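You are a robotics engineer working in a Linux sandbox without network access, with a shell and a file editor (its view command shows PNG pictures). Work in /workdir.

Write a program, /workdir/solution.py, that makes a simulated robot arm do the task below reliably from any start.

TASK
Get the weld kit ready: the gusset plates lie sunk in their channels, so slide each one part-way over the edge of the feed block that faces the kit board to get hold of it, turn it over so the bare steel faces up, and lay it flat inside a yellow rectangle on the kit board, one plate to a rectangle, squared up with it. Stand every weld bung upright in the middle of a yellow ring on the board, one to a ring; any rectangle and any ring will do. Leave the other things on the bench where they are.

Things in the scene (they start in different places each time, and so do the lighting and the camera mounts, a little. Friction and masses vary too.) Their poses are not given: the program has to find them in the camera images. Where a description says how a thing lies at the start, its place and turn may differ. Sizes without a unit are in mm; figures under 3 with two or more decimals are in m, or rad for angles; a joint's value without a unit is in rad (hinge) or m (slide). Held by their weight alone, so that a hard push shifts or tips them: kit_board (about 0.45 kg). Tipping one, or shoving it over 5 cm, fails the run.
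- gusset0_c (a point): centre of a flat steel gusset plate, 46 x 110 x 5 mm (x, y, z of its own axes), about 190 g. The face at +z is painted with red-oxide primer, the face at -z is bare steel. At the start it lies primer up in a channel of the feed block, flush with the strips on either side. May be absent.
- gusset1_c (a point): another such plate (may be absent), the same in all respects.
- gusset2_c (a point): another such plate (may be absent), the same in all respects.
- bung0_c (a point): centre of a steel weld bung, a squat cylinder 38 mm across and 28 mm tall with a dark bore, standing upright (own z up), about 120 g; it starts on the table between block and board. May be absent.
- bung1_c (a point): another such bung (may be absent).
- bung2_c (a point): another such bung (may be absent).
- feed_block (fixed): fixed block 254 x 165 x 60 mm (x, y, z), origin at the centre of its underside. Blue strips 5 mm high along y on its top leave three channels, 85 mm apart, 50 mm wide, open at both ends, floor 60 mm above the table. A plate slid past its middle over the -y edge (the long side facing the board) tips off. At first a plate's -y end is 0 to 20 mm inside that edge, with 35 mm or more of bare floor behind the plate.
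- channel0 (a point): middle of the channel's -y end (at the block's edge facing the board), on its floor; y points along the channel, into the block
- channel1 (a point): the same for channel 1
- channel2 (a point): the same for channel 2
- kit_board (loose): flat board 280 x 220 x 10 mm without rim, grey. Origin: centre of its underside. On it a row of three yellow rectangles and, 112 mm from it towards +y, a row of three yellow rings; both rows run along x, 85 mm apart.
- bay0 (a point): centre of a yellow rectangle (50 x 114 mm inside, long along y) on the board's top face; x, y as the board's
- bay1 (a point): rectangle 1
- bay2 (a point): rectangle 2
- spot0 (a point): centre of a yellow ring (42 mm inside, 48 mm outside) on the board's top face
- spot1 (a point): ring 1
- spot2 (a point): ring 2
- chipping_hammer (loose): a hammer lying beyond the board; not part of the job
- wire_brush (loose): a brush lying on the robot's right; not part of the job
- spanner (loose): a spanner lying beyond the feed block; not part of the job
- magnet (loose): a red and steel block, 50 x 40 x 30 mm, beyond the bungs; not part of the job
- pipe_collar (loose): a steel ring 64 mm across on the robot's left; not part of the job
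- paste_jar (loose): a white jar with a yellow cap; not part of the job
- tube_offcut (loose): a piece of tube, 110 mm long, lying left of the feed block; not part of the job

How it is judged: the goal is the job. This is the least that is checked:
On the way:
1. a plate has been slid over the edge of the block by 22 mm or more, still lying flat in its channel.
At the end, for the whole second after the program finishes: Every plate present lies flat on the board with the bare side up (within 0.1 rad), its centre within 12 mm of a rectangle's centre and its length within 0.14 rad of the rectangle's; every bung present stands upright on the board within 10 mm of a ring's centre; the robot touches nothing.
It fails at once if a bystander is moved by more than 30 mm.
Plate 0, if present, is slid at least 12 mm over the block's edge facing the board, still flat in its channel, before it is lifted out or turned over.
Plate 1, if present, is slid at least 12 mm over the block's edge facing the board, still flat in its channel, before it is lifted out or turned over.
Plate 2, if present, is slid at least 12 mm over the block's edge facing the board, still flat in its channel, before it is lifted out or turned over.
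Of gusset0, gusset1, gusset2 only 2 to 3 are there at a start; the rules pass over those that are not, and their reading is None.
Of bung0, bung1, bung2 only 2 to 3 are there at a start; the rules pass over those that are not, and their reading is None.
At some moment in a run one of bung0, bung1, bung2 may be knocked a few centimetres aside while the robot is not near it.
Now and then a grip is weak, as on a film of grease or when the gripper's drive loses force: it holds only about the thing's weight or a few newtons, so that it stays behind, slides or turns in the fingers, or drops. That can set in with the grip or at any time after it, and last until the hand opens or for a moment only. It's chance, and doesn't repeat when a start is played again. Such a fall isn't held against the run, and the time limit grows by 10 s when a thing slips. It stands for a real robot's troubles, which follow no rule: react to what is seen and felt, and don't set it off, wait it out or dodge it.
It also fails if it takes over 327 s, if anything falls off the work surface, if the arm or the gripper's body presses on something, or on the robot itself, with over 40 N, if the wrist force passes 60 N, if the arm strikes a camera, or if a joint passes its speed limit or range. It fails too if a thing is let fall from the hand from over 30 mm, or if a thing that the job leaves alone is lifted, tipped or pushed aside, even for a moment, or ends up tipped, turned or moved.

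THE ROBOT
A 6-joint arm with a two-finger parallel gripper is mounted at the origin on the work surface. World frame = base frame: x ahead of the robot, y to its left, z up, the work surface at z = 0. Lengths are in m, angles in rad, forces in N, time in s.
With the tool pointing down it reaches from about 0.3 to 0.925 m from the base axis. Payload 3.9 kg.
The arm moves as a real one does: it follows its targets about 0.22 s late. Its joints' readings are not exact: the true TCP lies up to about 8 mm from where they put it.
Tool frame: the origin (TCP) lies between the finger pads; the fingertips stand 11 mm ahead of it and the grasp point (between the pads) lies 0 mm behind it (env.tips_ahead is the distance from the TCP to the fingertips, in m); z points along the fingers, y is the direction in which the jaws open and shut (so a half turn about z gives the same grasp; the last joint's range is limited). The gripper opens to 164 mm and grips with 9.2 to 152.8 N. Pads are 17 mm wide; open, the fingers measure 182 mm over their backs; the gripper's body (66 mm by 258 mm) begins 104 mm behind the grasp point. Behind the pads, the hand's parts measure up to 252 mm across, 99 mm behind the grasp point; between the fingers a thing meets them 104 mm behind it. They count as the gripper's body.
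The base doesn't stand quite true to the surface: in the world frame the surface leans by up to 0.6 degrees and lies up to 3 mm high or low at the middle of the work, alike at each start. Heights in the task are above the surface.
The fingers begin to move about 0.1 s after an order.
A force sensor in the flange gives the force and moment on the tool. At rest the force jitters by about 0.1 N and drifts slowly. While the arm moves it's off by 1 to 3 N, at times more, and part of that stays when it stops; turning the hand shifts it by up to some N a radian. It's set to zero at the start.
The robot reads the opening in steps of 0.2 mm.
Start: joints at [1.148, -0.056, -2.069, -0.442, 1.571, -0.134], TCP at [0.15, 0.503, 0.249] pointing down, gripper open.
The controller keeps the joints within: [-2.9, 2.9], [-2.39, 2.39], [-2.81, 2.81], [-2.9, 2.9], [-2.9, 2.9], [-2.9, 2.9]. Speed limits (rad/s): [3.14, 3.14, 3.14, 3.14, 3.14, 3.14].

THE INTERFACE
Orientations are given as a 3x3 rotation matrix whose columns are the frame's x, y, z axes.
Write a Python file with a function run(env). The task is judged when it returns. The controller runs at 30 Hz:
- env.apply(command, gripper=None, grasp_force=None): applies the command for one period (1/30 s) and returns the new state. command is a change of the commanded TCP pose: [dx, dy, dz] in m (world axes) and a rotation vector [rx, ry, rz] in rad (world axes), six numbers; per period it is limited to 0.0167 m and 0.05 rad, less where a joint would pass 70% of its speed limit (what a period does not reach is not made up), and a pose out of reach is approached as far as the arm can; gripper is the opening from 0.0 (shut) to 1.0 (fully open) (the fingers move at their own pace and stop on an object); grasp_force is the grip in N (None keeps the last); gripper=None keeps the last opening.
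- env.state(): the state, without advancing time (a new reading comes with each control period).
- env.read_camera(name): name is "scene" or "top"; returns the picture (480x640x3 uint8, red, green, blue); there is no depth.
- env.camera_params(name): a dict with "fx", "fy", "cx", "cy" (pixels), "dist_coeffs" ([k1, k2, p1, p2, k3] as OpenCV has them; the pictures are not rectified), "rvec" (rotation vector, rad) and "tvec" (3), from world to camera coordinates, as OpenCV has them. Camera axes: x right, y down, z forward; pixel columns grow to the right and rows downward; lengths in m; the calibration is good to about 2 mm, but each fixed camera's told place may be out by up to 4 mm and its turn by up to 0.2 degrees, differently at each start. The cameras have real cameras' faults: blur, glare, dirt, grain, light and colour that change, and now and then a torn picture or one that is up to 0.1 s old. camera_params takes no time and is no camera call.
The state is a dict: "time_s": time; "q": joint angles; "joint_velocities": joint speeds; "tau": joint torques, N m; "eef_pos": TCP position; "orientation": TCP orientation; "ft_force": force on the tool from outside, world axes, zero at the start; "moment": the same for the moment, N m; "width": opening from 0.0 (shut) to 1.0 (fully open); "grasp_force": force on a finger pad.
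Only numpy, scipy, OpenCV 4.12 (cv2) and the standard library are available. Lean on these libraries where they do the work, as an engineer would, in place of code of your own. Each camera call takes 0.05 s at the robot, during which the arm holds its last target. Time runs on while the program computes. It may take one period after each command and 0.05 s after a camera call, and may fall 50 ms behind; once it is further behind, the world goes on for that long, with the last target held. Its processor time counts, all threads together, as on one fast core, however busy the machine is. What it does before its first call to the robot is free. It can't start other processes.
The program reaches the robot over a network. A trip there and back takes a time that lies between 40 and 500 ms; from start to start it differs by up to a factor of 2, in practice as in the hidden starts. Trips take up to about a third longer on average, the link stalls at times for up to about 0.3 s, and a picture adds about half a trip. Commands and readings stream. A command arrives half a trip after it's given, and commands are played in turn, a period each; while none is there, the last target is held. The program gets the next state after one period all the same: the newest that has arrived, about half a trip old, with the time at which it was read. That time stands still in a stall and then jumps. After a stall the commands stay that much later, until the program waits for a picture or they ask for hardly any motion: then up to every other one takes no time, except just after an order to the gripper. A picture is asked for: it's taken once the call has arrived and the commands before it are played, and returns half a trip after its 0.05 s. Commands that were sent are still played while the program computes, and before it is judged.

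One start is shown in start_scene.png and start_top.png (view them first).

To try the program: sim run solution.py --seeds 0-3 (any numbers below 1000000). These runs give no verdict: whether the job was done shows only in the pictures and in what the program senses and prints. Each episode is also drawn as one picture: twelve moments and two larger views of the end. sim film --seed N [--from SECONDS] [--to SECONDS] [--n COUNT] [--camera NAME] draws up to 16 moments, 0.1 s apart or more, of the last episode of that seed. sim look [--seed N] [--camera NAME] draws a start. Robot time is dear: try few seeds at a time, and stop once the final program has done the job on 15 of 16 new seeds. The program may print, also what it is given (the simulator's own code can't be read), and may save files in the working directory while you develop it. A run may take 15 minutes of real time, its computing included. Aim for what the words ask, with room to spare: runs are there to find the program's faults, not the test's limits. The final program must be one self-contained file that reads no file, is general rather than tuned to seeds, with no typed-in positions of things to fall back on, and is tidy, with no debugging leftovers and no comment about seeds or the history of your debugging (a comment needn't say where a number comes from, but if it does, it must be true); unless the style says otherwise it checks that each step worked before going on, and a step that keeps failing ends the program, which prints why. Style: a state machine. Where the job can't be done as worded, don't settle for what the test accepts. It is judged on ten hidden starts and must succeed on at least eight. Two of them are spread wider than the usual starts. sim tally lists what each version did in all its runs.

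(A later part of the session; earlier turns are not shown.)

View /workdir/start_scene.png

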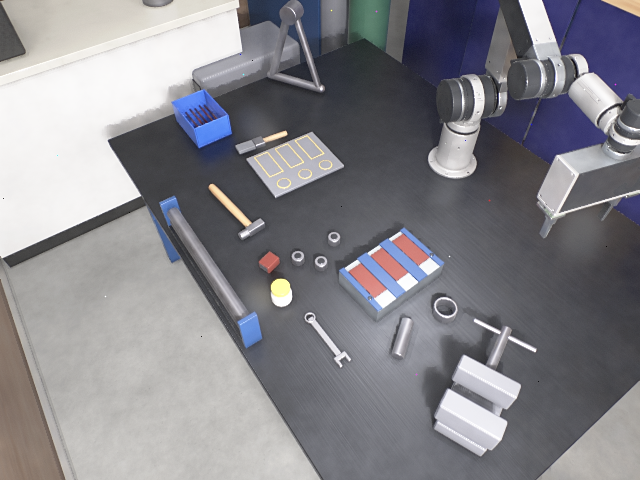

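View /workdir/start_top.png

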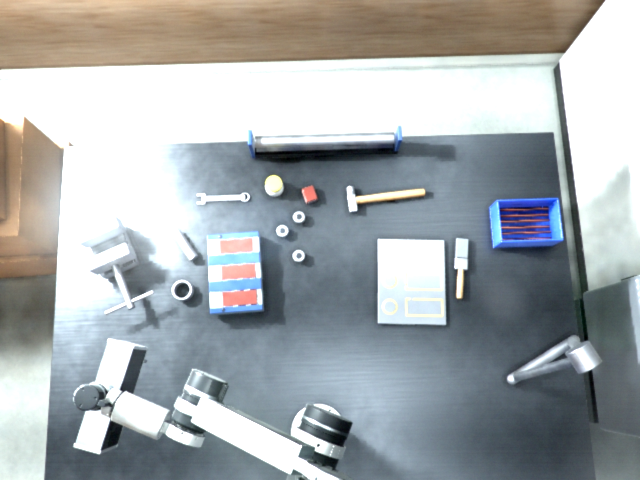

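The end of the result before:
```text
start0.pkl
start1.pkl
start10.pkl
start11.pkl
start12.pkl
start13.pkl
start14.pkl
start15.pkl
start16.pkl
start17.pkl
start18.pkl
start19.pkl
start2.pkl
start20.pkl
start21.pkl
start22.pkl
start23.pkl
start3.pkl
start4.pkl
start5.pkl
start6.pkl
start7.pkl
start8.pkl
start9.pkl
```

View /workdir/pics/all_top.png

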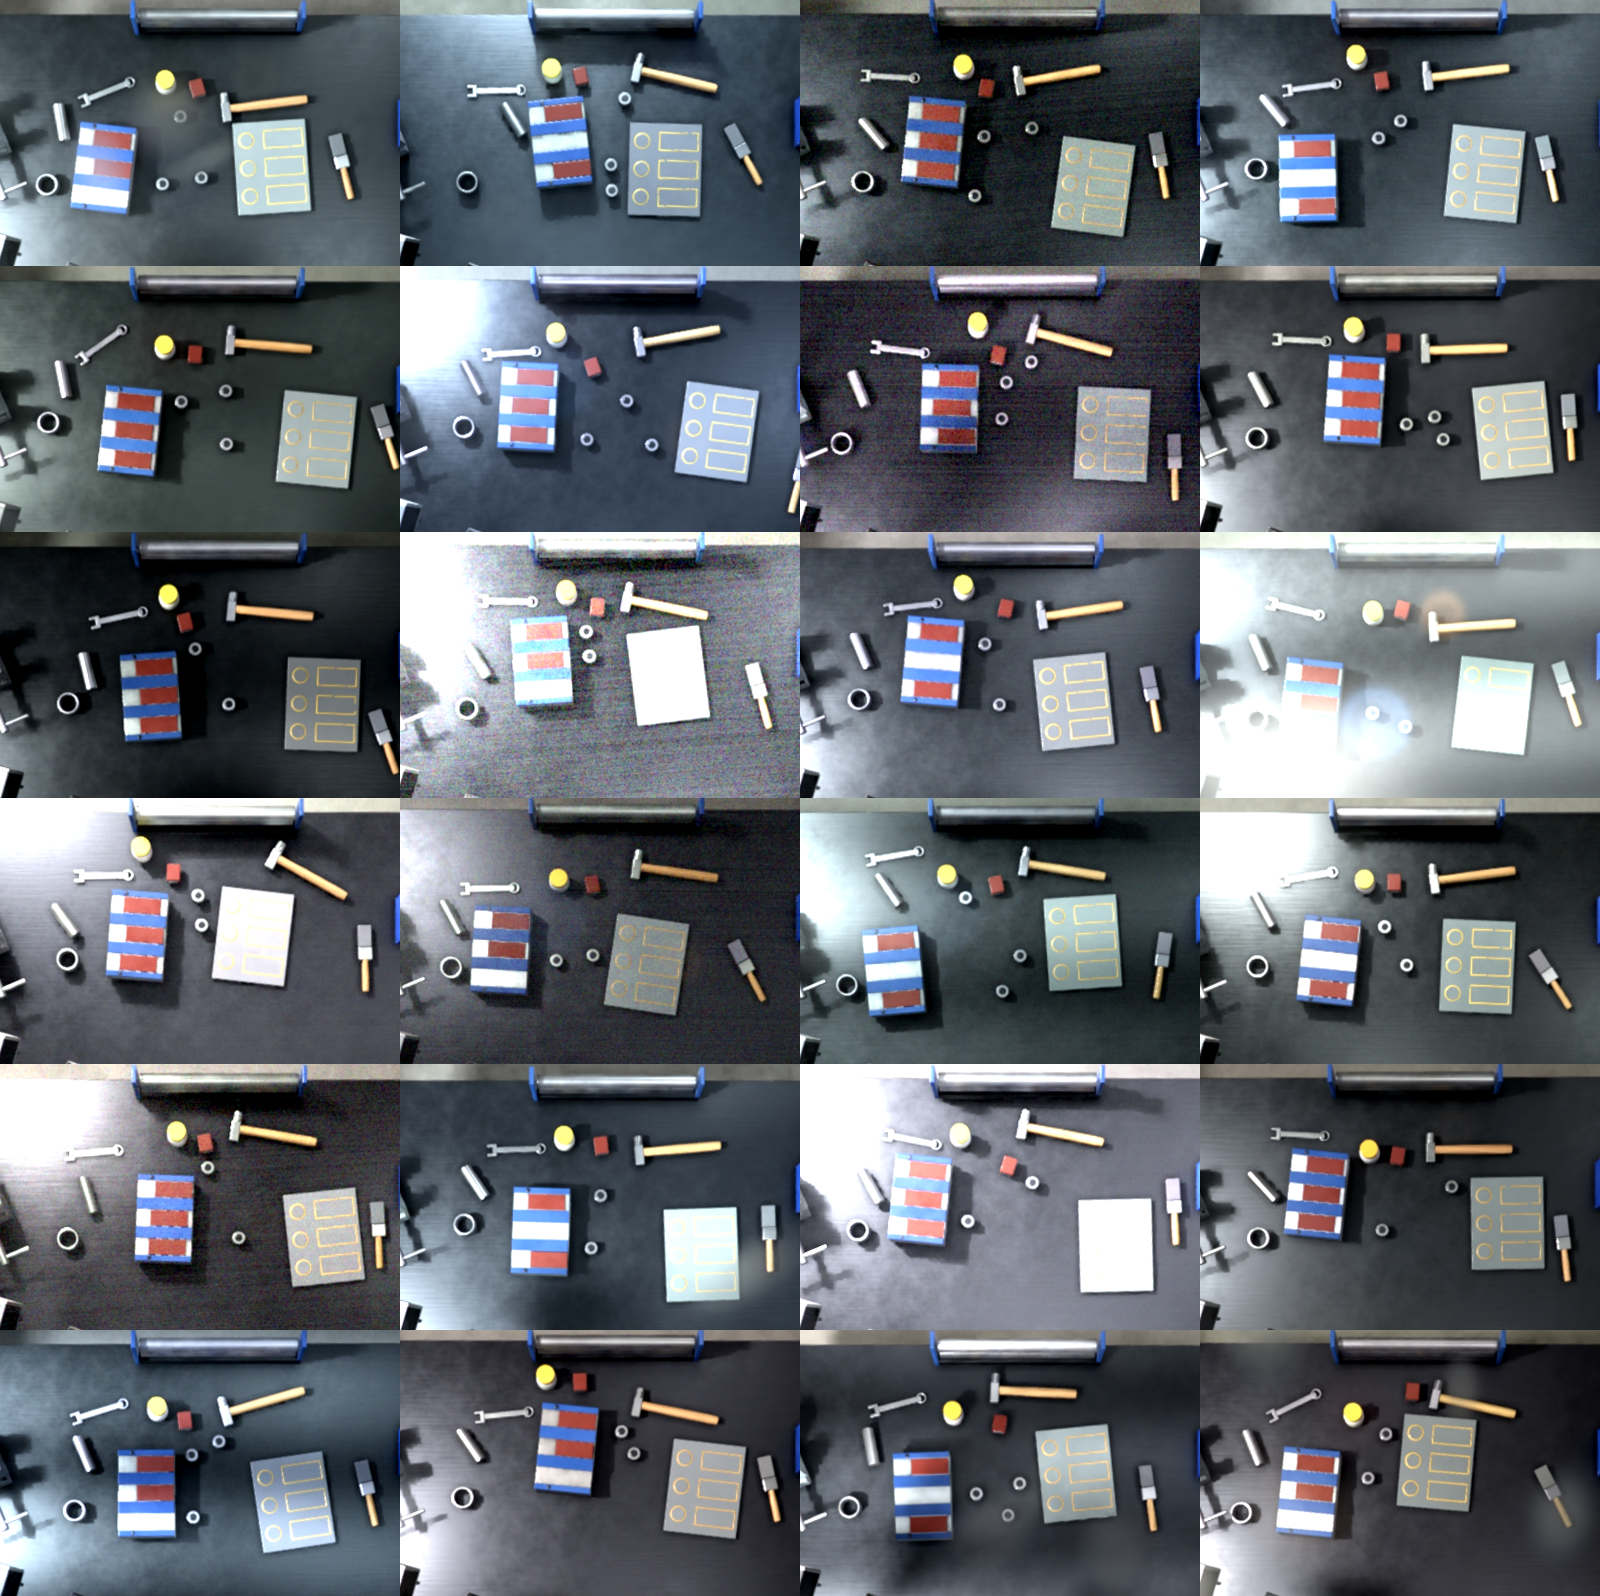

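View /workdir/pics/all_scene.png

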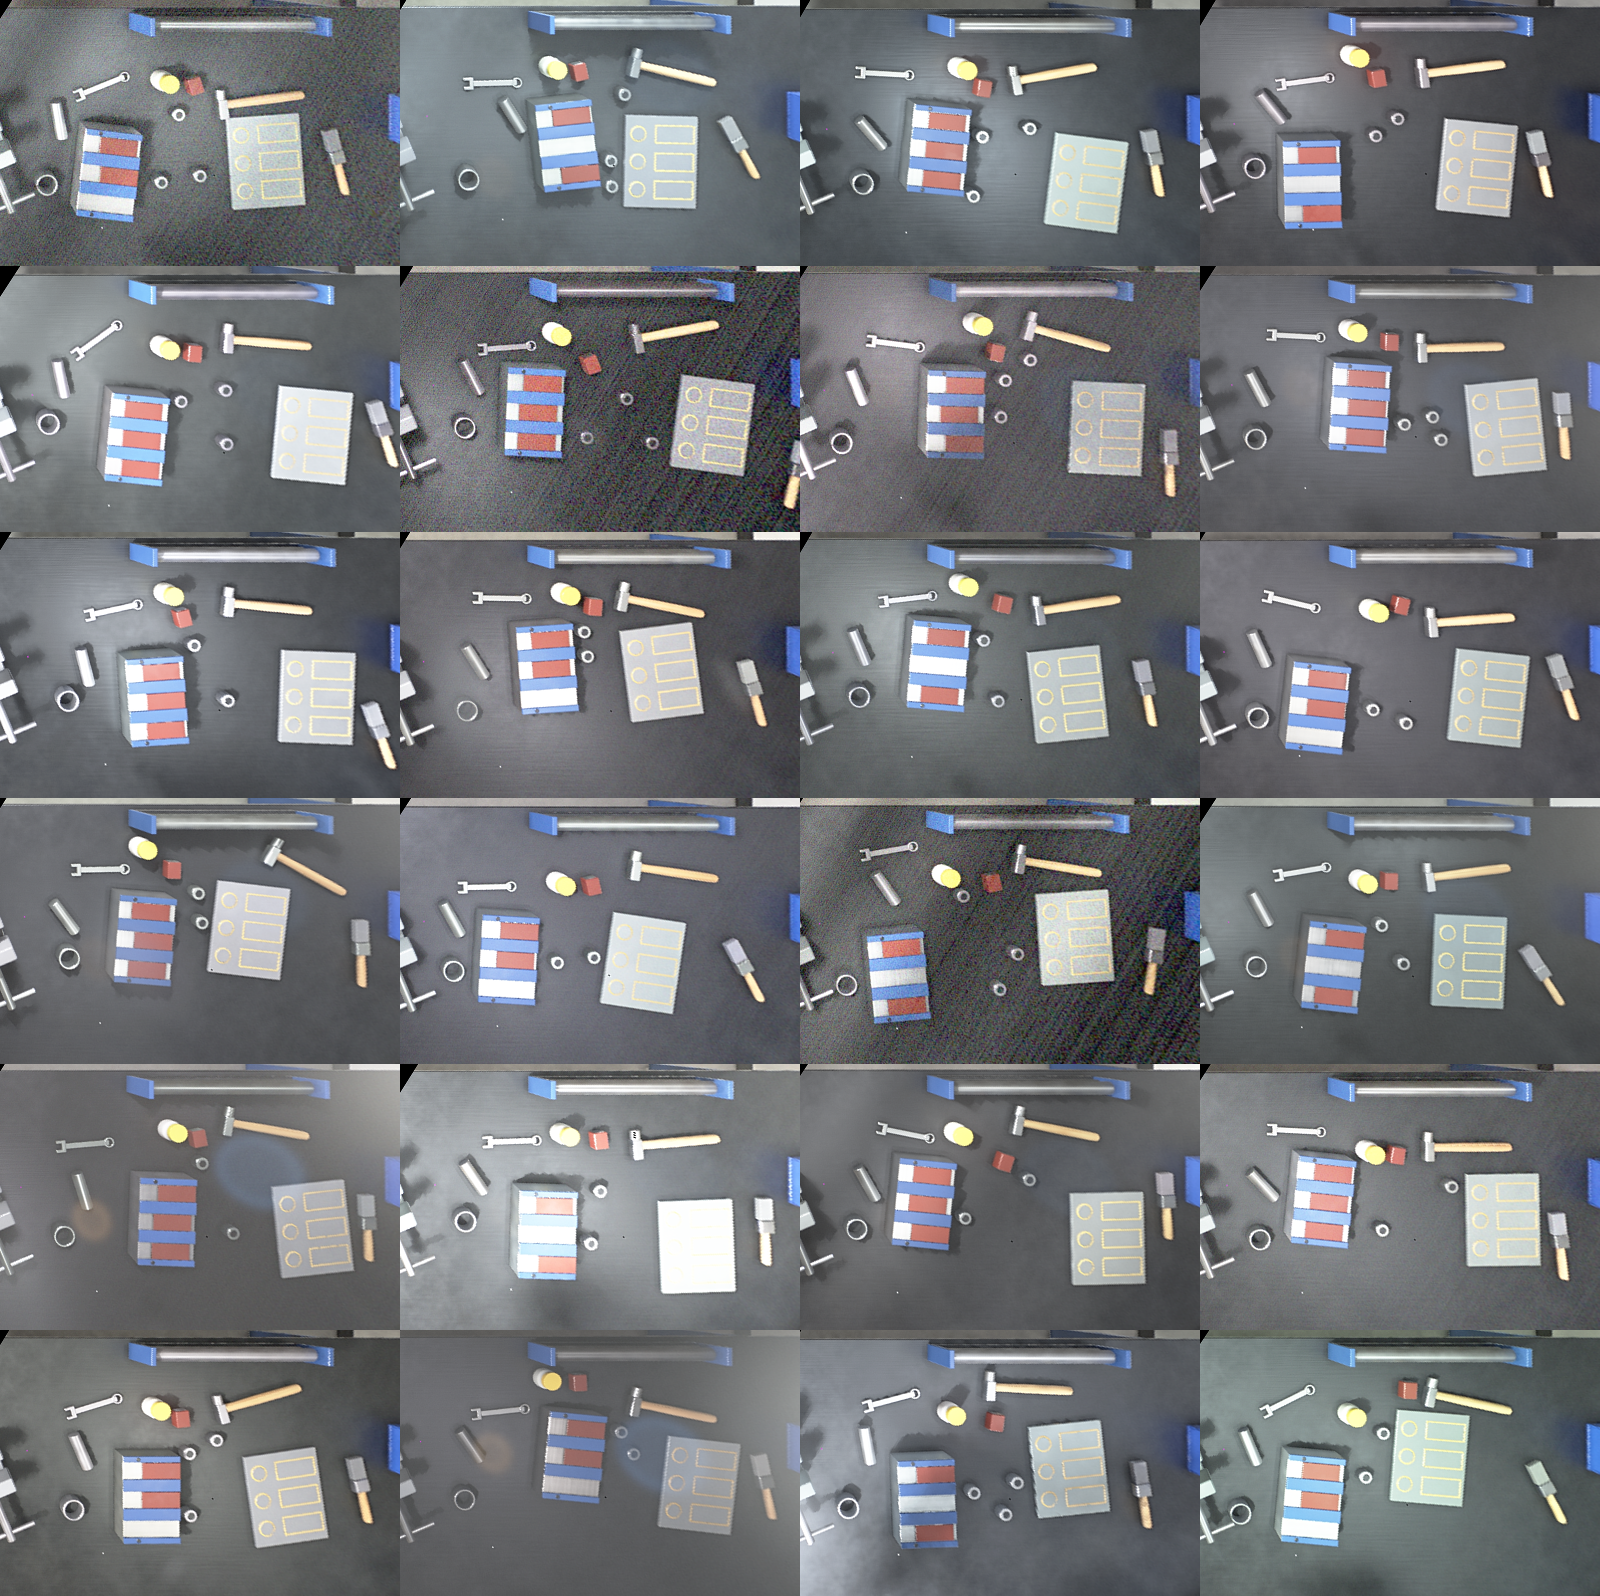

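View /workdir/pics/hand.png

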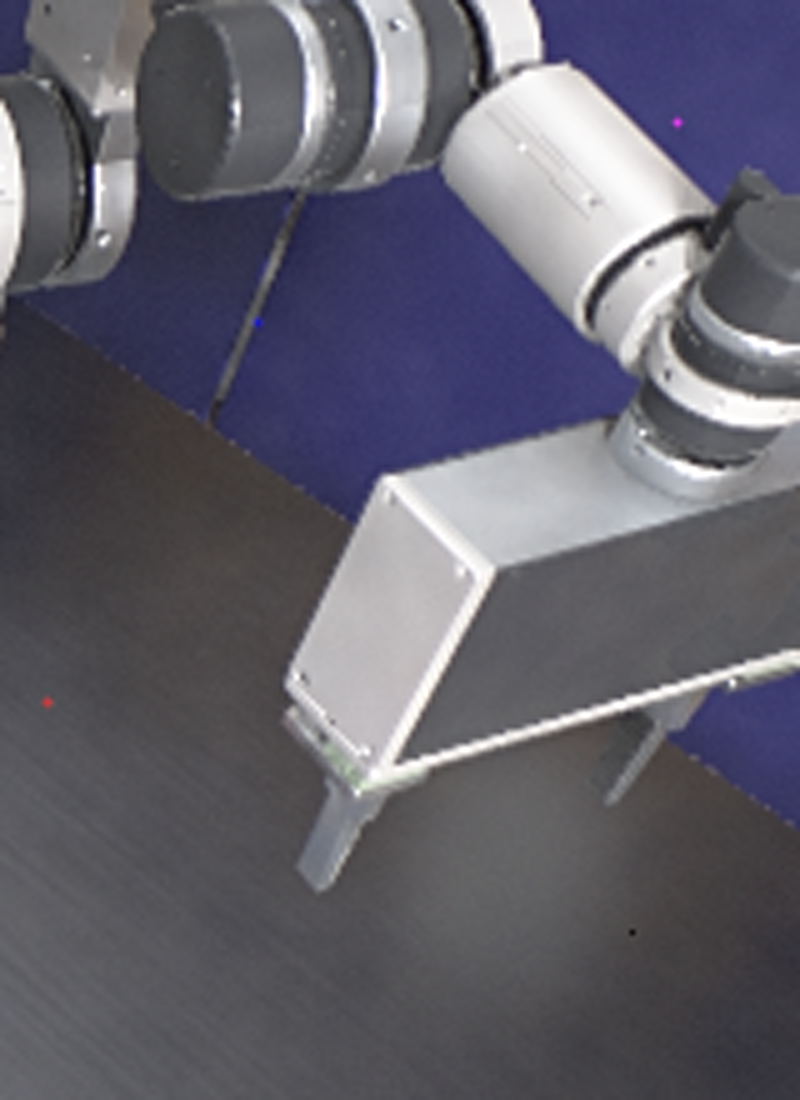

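```bash
cd /workdir; mkdir -p src; cat > src/a_head.py <<'E'
import cv2
import numpy as np
from scipy.optimize import least_squares
from scipy.spatial.transform import Rotation

cv2.setNumThreads(1)

# Sizes of the things, m. A pose on the bench is an array (x, y, yaw).
PLATE_W, PLATE_L, PLATE_T = 0.046, 0.110, 0.005
BUNG_R, BUNG_H, BORE_R = 0.019, 0.028, 0.010
BLOCK_X, BLOCK_Y, FLOOR_Z = 0.254, 0.165, 0.060
BOARD_X, BOARD_Y, BOARD_Z = 0.280, 0.220, 0.010
ROW_X = (-0.085, 0.0, 0.085)  # channels, rectangles and rings alike
CHANNEL_W = 0.050
BAY_Y, RING_Y = -0.040, 0.072  # the two rows of marks, in the board's axes
BAY_W, BAY_L, RING_R = 0.053, 0.117, 0.0225  # along the middle of the yellow lines


def turn(yaw):
    c, s = np.cos(yaw), np.sin(yaw)
    return np.array([[c, -s], [s, c]])


def to_bench(pose, xy):
    return np.asarray(xy) @ turn(pose[2]).T + pose[:2]


def to_local(pose, xy):
    return (np.asarray(xy) - pose[:2]) @ turn(pose[2])


def wrap(angle, period=2 * np.pi):
    return (angle + period / 2) % period - period / 2


def box_distance(pose, size, xy):
    """Signed distance from points to a rectangle, negative inside."""
    d = np.abs(to_local(pose, xy)) - np.asarray(size) / 2
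    return np.linalg.norm(np.maximum(d, 0), axis=-1) + np.minimum(d.max(axis=-1), 0)


def grid(half, res):
    """Points of a regular grid about the origin, indexed [along x, along y]."""
    axes = [np.arange(-round(h / res), round(h / res) + 1) * res for h in half]
    return np.stack(np.meshgrid(*axes, indexing="ij"), axis=-1)


def outline(size, centre=(0.0, 0.0), step=0.006):
    """Points on a rectangle's sides, clear of its corners, and their outward normals."""
    points, normals = [], []
    for normal in np.array([[1.0, 0.0], [-1.0, 0.0], [0.0, 1.0], [0.0, -1.0]]):
        along = np.abs(normal[::-1])
        reach = along @ size / 2 - 0.005
        for t in np.linspace(-reach, reach, int(2 * reach / step) + 2):
            points.append(centre + normal * size / 2 + t * along)
            normals.append(normal)
    return np.array(points), np.array(normals)


def circle(radius, centre=(0.0, 0.0), count=24):
    angles = np.arange(count) * 2 * np.pi / count
    normals = np.c_[np.cos(angles), np.sin(angles)]
    return centre + radius * normals, normals


def join(shapes):
    return tuple(np.vstack(part) for part in zip(*shapes))


E
cat > src/b_cam.py <<'E'
# ---------------------------------------------------------------- vision: block and board

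GREY = np.float32([1, 1, 1]) / 3
BLUE = np.float32([-1, 0, 1])
RED = np.float32([1, -0.5, -0.5])
YELLOW = np.float32([0.5, 0.5, -1])
STRIPS = [(-0.1185, 0.017), (-0.0425, 0.035), (0.0425, 0.035), (0.1185, 0.017)]  # x, width


class Camera:
    def __init__(self, params):
        self.K = np.array([[params["fx"], 0, params["cx"]], [0, params["fy"], params["cy"]], [0, 0, 1]])
        self.dist = np.array(params["dist_coeffs"], float)
        self.R = Rotation.from_rotvec(np.ravel(params["rvec"])).as_matrix()
        self.place = -self.R.T @ np.ravel(params["tvec"])

    def develop(self, frames):
        """One undistorted picture from several; the median drops torn frames and some grain."""
        picture = np.sort(frames, axis=0)[len(frames) // 2].astype(np.float32)
        return cv2.undistort(picture, self.K, self.dist) if self.dist.any() else picture

    def corrected(self, change):
        return Rotation.from_rotvec(change[3:]).as_matrix() @ self.R, self.place + change[:3]

    def project(self, xy, z, change=None):
        R, place = (self.R, self.place) if change is None else self.corrected(change)
        M = self.K @ R
        p = xy @ M[:, :2].T + (np.multiply.outer(z, M[:, 2]) - M @ place)
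        return p[..., :2] / p[..., 2:]

    def sample(self, picture, xy, z):
        """The picture's values at a 2-D array of bench points of height z."""
        pixels = self.project(xy, z).astype(np.float32)
        return cv2.remap(picture, pixels, None, cv2.INTER_CUBIC, borderMode=cv2.BORDER_REPLICATE)

    def plan(self, picture, pose, z, half, res):
        """The picture seen from above on the plane z, at the points to_bench(pose, grid(half, res))."""
        nx, ny = (round(h / res) for h in half)
        corners = np.array([[-nx, -ny], [-nx, ny], [nx, ny], [nx, -ny]])
        pixels = self.project(to_bench(pose, corners * res), z)
        H = cv2.getPerspectiveTransform(np.float32(corners[:, ::-1] + (ny, nx)), np.float32(pixels))
        return cv2.warpPerspective(picture, H, (2 * ny + 1, 2 * nx + 1), borderMode=cv2.BORDER_REPLICATE,
                                   flags=cv2.INTER_LINEAR | cv2.WARP_INVERSE_MAP)


def search(cameras, pictures, z, template, res):
    """Pose and score of the best match of a template, over the arm's reach and in all cameras."""
    best = (None, -1.0)
    for yaw in np.arange(-0.72, 0.73, 0.06):
        area = np.array([0.6, 0.0, yaw])
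        score = np.mean([cv2.matchTemplate(c.plan(p, area, z, (0.55, 0.75), res), template, cv2.TM_CCOEFF_NORMED)
                         for c, p in zip(cameras, pictures)], axis=0)
        index = np.unravel_index(score.argmax(), score.shape)
        if score[index] > best[1]:
            xy = (index - (np.array(score.shape) - 1) / 2) * res
            best = (np.r_[to_bench(area, xy), yaw], score[index])
    return best


def fit_shape(camera, picture, pose, z, shape, line=False, reach=0.009):
    """Fit a shape's contour to edges (bright inside) or to bright lines.

    Returns the pose and the share of the contour that was found where the pose puts it.
    """
    points, normals = shape
    offsets = np.arange(-reach - 0.004, reach + 0.0041, 0.0005)
    pose = np.array(pose, float)
    for _ in range(3):
        xy = to_bench(pose, points[:, None] + offsets[None, :, None] * normals[:, None])
        v = cv2.GaussianBlur(camera.sample(picture, xy, z), (13, 1), 2.5)
        response = v[:, 8:-8] - (v[:, :-16] + v[:, 16:]) / 2 if line else v[:, 4:-12] - v[:, 12:-4]
        found, strength = offsets[8:-8][response.argmax(axis=1)], response.max(axis=1)
        weight = np.clip(strength / max(np.percentile(strength, 70), 4.0), 0, 1)
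        A = np.c_[normals, points[:, 0] * normals[:, 1] - points[:, 1] * normals[:, 0], np.ones(len(points))]
        step = least_squares(lambda s: weight * (A @ s - 1e3 * found), np.zeros(4),
                             jac=lambda s: weight[:, None] * A, loss="soft_l1", f_scale=0.7).x / 1e3
        pose = np.r_[to_bench(pose, step[:2]), pose[2] + step[2]]
    return pose, np.mean((np.abs(A @ step - found) < 0.002) & (strength > 3.0))


def find_block(cameras, pictures):
    """The block as each camera sees it: a list of (pose, quality)."""
    z, res = FLOOR_Z + 0.003, 0.005
    blue = [np.maximum(p @ BLUE, 0) for p in pictures]
    g = grid((BLOCK_X / 2 + 0.02, BLOCK_Y / 2 + 0.02), res)
    template = sum(box_distance(np.array([x, 0, 0]), (w, BLOCK_Y), g) < 0 for x, w in STRIPS)
    pose, _ = search(cameras, blue, z, np.float32(template), res)
    shape = join([outline((w, BLOCK_Y), (x, 0.0), 0.004) for x, w in STRIPS])
    return [fit_shape(c, p, pose, z, shape) for c, p in zip(cameras, blue)]


def find_board(cameras, pictures, pose=None):
    """The board as each camera sees it: by its marks, or by its rim where glare hides them."""
    if pose is None:
        res = 0.005
        g = grid((BOARD_X / 2 + 0.025, BOARD_Y / 2 + 0.025), res)
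        template = np.float32(box_distance(np.zeros(3), (BOARD_X, BOARD_Y), g) < 0)
        pose, _ = search(cameras, [p.min(axis=2) for p in pictures], BOARD_Z, template, res)
    marks = join([outline((BAY_W, BAY_L), (x, BAY_Y)) for x in ROW_X] + [circle(RING_R, (x, RING_Y)) for x in ROW_X])
    fits = []
    for camera, picture in zip(cameras, pictures):
        rim, quality = fit_shape(camera, picture @ GREY, pose, BOARD_Z, outline((BOARD_X, BOARD_Y)), reach=0.012)
        marked = fit_shape(camera, picture @ YELLOW, rim, BOARD_Z, marks, line=True)
        fits.append(marked if marked[1] > 0.6 else (rim, 0.6 * quality))
    return fits


def align_cameras(cameras, blocks, boards):
    """Correct the cameras' mounts until they agree on block and board; returns those two poses."""
    corners = np.array([[-1, -1], [-1, 1], [1, 1], [1, -1]]) * 0.1
    things = ((blocks, FLOOR_Z + 0.003), (boards, BOARD_Z))
    play = np.tile([0.005] * 3 + [0.004] * 3, len(cameras))

    def residuals(v):
        errors = [v[6:] / play]
        for pose, (fits, z) in zip(v[:6].reshape(2, 3), things):
            for camera, change, (seen, quality) in zip(cameras, v[6:].reshape(-1, 6), fits):
                miss = camera.project(to_bench(pose, corners), z, change) - camera.project(to_bench(seen, corners), z)
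                errors.append(miss.ravel() * quality ** 2 / 0.2)
        return np.concatenate(errors)

    guess = [max(fits, key=lambda fit: fit[1])[0] for fits, _ in things]
    v = least_squares(residuals, np.concatenate(guess + [0 * play]), x_scale=0.005).x
    for camera, change in zip(cameras, v[6:].reshape(-1, 6)):
        camera.R, camera.place = camera.corrected(change)
    return v[:3], v[3:6]


E
cat > t1.py <<'E'
exec(open('src/a_head.py').read()+open('src/b_cam.py').read())
import pickle,time
np.set_printoptions(precision=4,suppress=True,linewidth=200)
for i in range(24):
    d=pickle.load(open('data/start%d.pkl'%i,'rb'))
    t=time.time()
    cams=[Camera(d['cam'][n]) for n in('top','scene')]
    pics=[c.develop(d['img'][n][:3]) for c,n in zip(cams,('top','scene'))]
    bl=find_block(cams,pics);bo=find_board(cams,pics)
    rims=[fit_shape(c,p@GREY,b[0],BOARD_Z,outline((BOARD_X,BOARD_Y)))[0] for c,p,b in zip(cams,pics,bo)]
    B,K=align_cameras(cams,bl,bo)
    t=time.time()-t
    bl2=find_block(cams,pics);bo2=find_board(cams,pics,K)
    f=lambda a:np.round(a*1e3,1)
    print(i,B,K,'q',np.round([x[1] for x in bl+bo],2),'d',f(bl[0][0]-bl[1][0]),f(bo[0][0]-bo[1][0]),'after',f(bl2[0][0]-bl2[1][0]),f(bo2[0][0]-bo2[1][0]),'rim',f(rims[0]-bo[0][0]),f(rims[1]-bo[1][0]),'%.2f'%t)
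E
python3 t1.py
```

```text
0 [ 0.4923  0.2844 -0.1185] [ 0.5043 -0.2174  0.0686] q [0.98 0.98 0.96 1.  ] d [-0.2  0.7  0.8] [-2.4 -1.5 -3. ] after [0.2 0.2 4.4] [-0.2 -0.3 -0.6] rim [-0.2  0.7 -0.4] [0.3 3.  1.7] 0.40
1 [0.5753 0.1173 0.1085] [ 0.5016 -0.1978 -0.027 ] q [0.96 1.   1.   1.  ] d [-8.5  3.1  4.4] [-8.7  2.9 -1.2] after [0.1 0.1 3.7] [-0.1 -0.1 -2.1] rim [-0.2  0.3  1.1] [1.5 1.4 0.4] 0.37
2 [ 0.5662  0.1978 -0.0989] [ 0.4412 -0.281  -0.1329] q [0.95 1.   1.   1.  ] d [ 5.6 -1.9  2.3] [ 4.7 -3.  -2.3] after [0.1 0.1 3.3] [-0.1 -0.2 -1.5] rim [-0.1  0.7 -0.2] [0.9 3.2 2.6] 0.35
3 [0.4654 0.2762 0.0207] [ 0.4856 -0.2518 -0.1   ] q [0.96 1.   0.98 1.  ] d [-2.7 -5.2  3. ] [-2.8 -5.3 -1.9] after [ 0.1 -0.1  3. ] [-0.1  0.  -1.9] rim [-0.1  0.5 -0.5] [0.9 3.3 1.9] 0.33
4 [ 0.4993  0.2073 -0.1026] [ 0.4824 -0.3527 -0.0973] q [0.99 0.93 1.   1.  ] d [3.9 3.  1.8] [ 2.8  5.6 -4.2] after [ 0.1 -0.3  3. ] [-0.1  0.3 -2.4] rim [-0.2  0.7  1.5] [0.7 4.  3.9] 0.32
5 [ 0.5755  0.2159 -0.0522] [ 0.5096 -0.3531 -0.1357] q [0.9  0.98 0.94 1.  ] d [-1.6  1.8 -4.5] [-3.8  4.8 -7.1] after [-0.1 -0.3  0.2] [ 0.1  0.4 -2.4] rim [-0.   1.   1.6] [1.5 3.3 0.3] 0.33
6 [ 0.5701  0.1506 -0.0273] [ 0.5019 -0.3405 -0.0482] q [0.97 0.98 0.95 1.  ] d [-1.6  1.2  3.2] [-2.2  0.4 -4.1] after [0.1 0.1 3.9] [-0.1 -0.2 -3.3] rim [-0.6  0.7  1.6] [ 0.6  1.3 -1. ] 0.34
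7 [ 0.5925  0.1357 -0.067 ] [ 0.5099 -0.3398  0.0981] q [0.99 0.98 0.95 1.  ] d [ 3.3 -2.3  7.1] [ 5.3 -3.4  1.1] after [0.  0.2 3. ] [-0.  -0.1 -3.2] rim [-0.4  1.   0.1] [0.1 3.4 0.8] 0.34
8 [0.5074 0.1463 0.0654] [ 0.4916 -0.3717 -0.0382] q [0.99 0.97 0.99 1.  ] d [-6.9  0.5  8.1] [-6.8  1.2  0.8] after [ 0.2 -0.1  6.2] [-0.2  0.1 -1.1] rim [-0.3  1.   0.2] [0.4 3.7 1.1] 0.31
9 [0.6056 0.1765 0.0653] [ 0.5727 -0.2014  0.1272] q [0.63 1.   0.6  1.  ] d [ 4.3 -5.4 -4.1] [ 3.4 -2.7 -3. ] after [ 0.1 -0.8 -1.5] [-0.1  0.9 -0.2] rim [-0. -0. -0.] [0.8 2.6 1.4] 0.33
10 [ 0.6113  0.1989 -0.0861] [ 0.5005 -0.224   0.102 ] q [1.   1.   0.88 1.  ] d [-7.1  0.4  3.4] [-7.  -1.6  1.3] after [0.1 0.2 2.2] [-0.1 -0.3 -0.8] rim [-0.2  1.   0.2] [0.3 2.8 1.6] 0.31
11 [ 0.4883  0.264  -0.1122] [ 0.4898 -0.2805 -0.1083] q [0.46 1.   0.6  1.  ] d [-6.1  0.5 -1.7] [-7.8  5.4 -3.3] after [ 0.5 -1.8  0.5] [-0.1  0.8 -1.4] rim [ 0.  -0.   0.1] [0.9 3.1 2. ] 0.31
12 [ 0.5875  0.183  -0.0764] [ 0.5924 -0.1641 -0.1172] q [0.97 1.   0.93 1.  ] d [-3.5  4.4  6.6] [-4.1  3.4 -2.5] after [0.2 0.2 6.4] [-0.2 -0.3 -2.9] rim [0.6 1.  3. ] [ 1.4  2.7 -0.9] 0.32
13 [ 0.535   0.2912 -0.0599] [ 0.4989 -0.1441 -0.1503] q [0.97 0.99 1.   1.  ] d [9.5 5.6 4.1] [10.4  6.2 -0.5] after [0.  0.  2.4] [ 0.   0.1 -1.9] rim [-0.1  0.3  0.6] [1.1 2.2 1.5] 0.32
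14 [0.4802 0.3148 0.0878] [ 0.5729 -0.2495  0.0668] q [0.99 0.99 1.   1.  ] d [-1.7 -2.5  3.2] [-1.7 -6.2 -0. ] after [0.1 0.4 2.4] [-0.  -0.5 -0.6] rim [-0.3  0.6  0.9] [1.  3.  0.7] 0.31
15 [ 0.5111  0.2121 -0.1096] [ 0.5006 -0.231  -0.0465] q [0.98 1.   1.   1.  ] d [-1.1 -5.3  3.8] [-0.2 -8.2  0.3] after [-0.   0.4  1.9] [ 0.  -0.4 -1.8] rim [-0.1  0.4  1. ] [0.9 2.1 0.6] 0.31
16 [ 0.5389  0.1134 -0.0356] [ 0.4916 -0.3667  0.1061] q [0.99 1.   0.98 1.  ] d [ -9.4 -12.2   2.8] [-10.4 -15.2  -3.8] after [0.1 0.2 3.6] [-0.1 -0.4 -3. ] rim [-0.2  0.8  1.6] [ 1.3  3.4 -1.1] 0.32
17 [ 0.501   0.1727 -0.0329] [ 0.4377 -0.3121  0.0329] q [1.   0.87 0.96 0.86] d [-9.3  5.2  5.6] [-10.1   3.1  -4.5] after [0.2 0.4 6.2] [-0.2 -0.4 -5.1] rim [-0.4  1.1  0.9] [0.2 3.3 1. ] 0.32
18 [ 0.5943  0.2426 -0.1016] [ 0.4643 -0.3445  0.0235] q [0.78 1.   0.6  1.  ] d [-5.8 -7.2 -0.2] [-5.9 -6.   0.2] after [-0.  -0.3  0.5] [-0.   0.3  0.5] rim [ 0.   0.  -0.1] [ 1.4  3.6 -0.4] 0.32
19 [ 0.6033  0.2466 -0.1044] [ 0.5251 -0.3271  0.0149] q [0.99 0.99 1.   1.  ] d [3.3 3.3 4.6] [ 4.8  4.1 -0.9] after [-0.   0.   2.4] [ 0.   0.1 -2.8] rim [-0.3  0.9  1. ] [0.5 3.  2. ] 0.32
20 [0.5085 0.1608 0.0049] [ 0.4892 -0.279   0.1465] q [0.99 1.   0.98 1.  ] d [-1.  -4.1  8.7] [ 0.7 -5.   3.6] after [0.1 0.  4. ] [-0.1 -0.1 -1.2] rim [-0.1  0.8  0.6] [0.4 2.4 0.7] 0.32
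21 [ 0.6342  0.0966 -0.0988] [ 0.5247 -0.32   -0.1158] q [0.98 1.   1.   1.  ] d [ 5.7  3.3 -0.4] [ 4.4  1.3 -2.4] after [0.1 0.3 1.9] [-0.2 -0.5 -1. ] rim [-0.2  0.7  1. ] [ 0.8  2.7 -0.3] 0.32
22 [0.4978 0.2313 0.0359] [ 0.5745 -0.2279  0.1014] q [0.97 0.99 1.   1.  ] d [ 1.9 -2.5  0. ] [ 0.9 -4.5 -3.1] after [0.  0.3 2.5] [-0.1 -0.3 -1.1] rim [-0.7  0.5  0.3] [0.3 1.5 2. ] 0.30
23 [ 0.5085  0.2735 -0.0953] [ 0.6076 -0.1073 -0.0861] q [0.99 0.99 1.   1.  ] d [ 1.9 -3.  -0.1] [ 0.4 -4.5 -4.7] after [0.1 0.2 3.2] [-0.2 -0.3 -1.2] rim [-0.4  0.2  0.8] [0.5 2.5 1.4] 0.31
```

```bash
cd /workdir; sed -i 's/picture @ GREY, pose, BOARD_Z, outline((BOARD_X, BOARD_Y)), reach=0.012)/picture @ GREY, pose, BOARD_Z \/ 2, outline((BOARD_X, BOARD_Y)), reach=0.014)/' src/b_cam.py
cat > t2.py <<'E'
exec(open('src/a_head.py').read()+open('src/b_cam.py').read())
import pickle,time
np.set_printoptions(precision=3,suppress=True,linewidth=200)
rows=[]
for i in range(24):
    d=pickle.load(open('data/start%d.pkl'%i,'rb'))
    cams=[Camera(d['cam'][n]) for n in('top','scene')]
    pics=[c.develop(d['img'][n][:3]) for c,n in zip(cams,('top','scene'))]
    B,K=align_cameras(cams,find_block(cams,pics),find_board(cams,pics))
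    res=.002;area=np.array([.57,-.05,0]);half=(.32,.5)
    r=np.linalg.norm(grid((.026,.026),res),axis=-1)
    T=cv2.GaussianBlur(np.float32((r>BORE_R)&(r<BUNG_R)),(0,0),1.0)
    S=[np.pad(cv2.matchTemplate(c.plan(p@GREY,area,BUNG_H,half,res),T,cv2.TM_CCOEFF_NORMED),13) for c,p in zip(cams,pics)]
    s=np.mean(S,0);G=to_bench(area,grid(half,res))
    s[box_distance(B,(BLOCK_X,BLOCK_Y),G)<.015]=0
    pk=np.argwhere((s==cv2.dilate(s,np.ones((21,21))))&(s>.2));pk=sorted(pk,key=lambda k:-s[tuple(k)])[:5]
    print(i,[(G[tuple(k)].round(2).tolist(),round(float(S[0][tuple(k)]),2),round(float(S[1][tuple(k)]),2)) for k in pk])
    rows.append(np.hstack([c.plan(p,np.r_[G[tuple(k)],np.pi],BUNG_H,(.032,.032),.0007) for k in pk[:4] for c,p in zip(cams,pics)]))
cv2.imwrite('pics/b.png',np.hstack([np.vstack(rows[:12]),np.vstack(rows[12:])])[...,::-1].clip(0,255).astype('u1'))
E
python3 t2.py
```

View /workdir/pics/b.png

```text
0 [([0.45, 0.11], 0.9, 0.9), ([0.47, -0.0], 0.91, 0.89), ([0.65, 0.06], 0.87, 0.9), ([0.74, 0.01], 0.57, 0.52), ([0.52, -0.42], 0.62, 0.37)]
1 [([0.44, -0.04], 0.93, 0.89), ([0.51, -0.03], 0.93, 0.87), ([0.71, -0.07], 0.87, 0.91), ([0.79, 0.06], 0.5, 0.62), ([0.81, 0.15], 0.46, 0.46)]
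2 [([0.41, 0.08], 0.93, 0.9), ([0.59, 0.05], 0.91, 0.9), ([0.61, -0.09], 0.94, 0.86), ([0.74, 0.05], 0.55, 0.53), ([0.52, -0.47], 0.57, 0.38)]
3 [([0.59, 0.07], 0.95, 0.9), ([0.64, 0.0], 0.93, 0.9), ([0.76, 0.06], 0.59, 0.48), ([0.51, -0.43], 0.52, 0.34), ([0.82, 0.14], 0.5, 0.33)]
4 [([0.47, -0.08], 0.93, 0.89), ([0.59, 0.06], 0.93, 0.88), ([0.63, -0.07], 0.86, 0.9), ([0.74, 0.02], 0.5, 0.47), ([0.75, 0.12], 0.51, 0.31)]
5 [([0.47, -0.15], 0.93, 0.86), ([0.48, 0.04], 0.96, 0.83), ([0.6, -0.08], 0.9, 0.87), ([0.71, 0.03], 0.61, 0.54), ([0.78, -0.12], 0.44, 0.39)]
6 [([0.65, -0.02], 0.97, 0.92), ([0.54, -0.0], 0.97, 0.91), ([0.72, -0.09], 0.91, 0.95), ([0.73, 0.01], 0.59, 0.55), ([0.76, 0.37], 0.57, 0.31)]
7 [([0.53, -0.02], 0.92, 0.92), ([0.48, -0.13], 0.93, 0.91), ([0.55, -0.1], 0.94, 0.88), ([0.77, 0.02], 0.57, 0.45), ([0.78, 0.37], 0.58, 0.24)]
8 [([0.66, 0.02], 0.97, 0.9), ([0.49, -0.08], 0.93, 0.9), ([0.74, 0.05], 0.57, 0.52), ([0.55, 0.33], 0.44, 0.54), ([0.62, 0.35], 0.4, 0.5)]
9 [([0.7, 0.05], 0.93, 0.93), ([0.63, 0.04], 0.91, 0.92), ([0.77, 0.02], 0.56, 0.52), ([0.83, -0.01], 0.54, 0.36), ([0.8, -0.08], 0.47, 0.43)]
10 [([0.49, 0.0], 0.94, 0.85), ([0.67, 0.05], 0.9, 0.89), ([0.78, -0.01], 0.59, 0.5), ([0.52, -0.45], 0.55, 0.35), ([0.58, -0.44], 0.55, 0.28)]
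11 [([0.46, 0.08], 0.71, 0.93), ([0.42, -0.02], 0.61, 0.91), ([0.78, -0.0], 0.56, 0.59), ([0.72, -0.1], 0.48, 0.4), ([0.53, -0.5], 0.46, 0.4)]
12 [([0.62, -0.01], 0.92, 0.93), ([0.71, 0.0], 0.92, 0.9), ([0.79, 0.08], 0.54, 0.57), ([0.54, -0.49], 0.53, 0.42), ([0.61, -0.07], 0.31, 0.63)]
13 [([0.52, 0.02], 0.94, 0.96), ([0.51, 0.13], 0.9, 0.94), ([0.74, 0.02], 0.56, 0.57), ([0.49, -0.44], 0.62, 0.36), ([0.54, -0.41], 0.52, 0.4)]
14 [([0.7, 0.11], 0.91, 0.88), ([0.42, -0.0], 0.91, 0.85), ([0.53, -0.06], 0.92, 0.8), ([0.74, 0.01], 0.58, 0.51), ([0.5, -0.16], 0.32, 0.53)]
15 [([0.62, 0.05], 0.94, 0.93), ([0.5, -0.02], 0.96, 0.89), ([0.75, 0.02], 0.6, 0.6), ([0.47, -0.44], 0.62, 0.32), ([0.52, -0.41], 0.52, 0.4)]
16 [([0.7, -0.01], 0.95, 0.82), ([0.49, -0.11], 0.92, 0.85), ([0.77, -0.01], 0.59, 0.55), ([0.82, -0.1], 0.44, 0.44), ([0.81, 0.09], 0.42, 0.4)]
17 [([0.46, 0.02], 0.91, 0.86), ([0.61, -0.0], 0.92, 0.81), ([0.77, -0.0], 0.54, 0.49), ([0.55, -0.51], 0.45, 0.37), ([0.5, -0.51], 0.55, 0.25)]
18 [([0.65, -0.09], 0.91, 0.9), ([0.54, 0.1], 0.9, 0.9), ([0.71, -0.02], 0.52, 0.56), ([0.57, -0.18], 0.42, 0.48), ([0.82, -0.06], 0.44, 0.45)]
19 [([0.5, 0.05], 0.92, 0.94), ([0.63, -0.15], 0.91, 0.9), ([0.73, 0.01], 0.55, 0.51), ([0.45, -0.23], 0.32, 0.62), ([0.46, -0.49], 0.53, 0.39)]
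20 [([0.44, 0.02], 0.95, 0.92), ([0.67, -0.05], 0.93, 0.9), ([0.63, 0.03], 0.89, 0.91), ([0.74, 0.05], 0.59, 0.54), ([0.53, -0.49], 0.59, 0.47)]
21 [([0.69, -0.07], 0.92, 0.87), ([0.63, -0.1], 0.94, 0.81), ([0.85, 0.06], 0.58, 0.51), ([0.85, 0.17], 0.49, 0.44), ([0.6, -0.49], 0.49, 0.34)]
22 [([0.51, 0.07], 0.98, 0.93), ([0.54, -0.06], 0.97, 0.89), ([0.45, -0.02], 0.91, 0.94), ([0.71, 0.01], 0.61, 0.51), ([0.62, 0.39], 0.44, 0.49)]
23 [([0.56, 0.1], 0.93, 0.89), ([0.69, 0.05], 0.93, 0.89), ([0.82, -0.03], 0.58, 0.51), ([0.51, -0.45], 0.51, 0.44), ([0.57, -0.42], 0.52, 0.39)]
```

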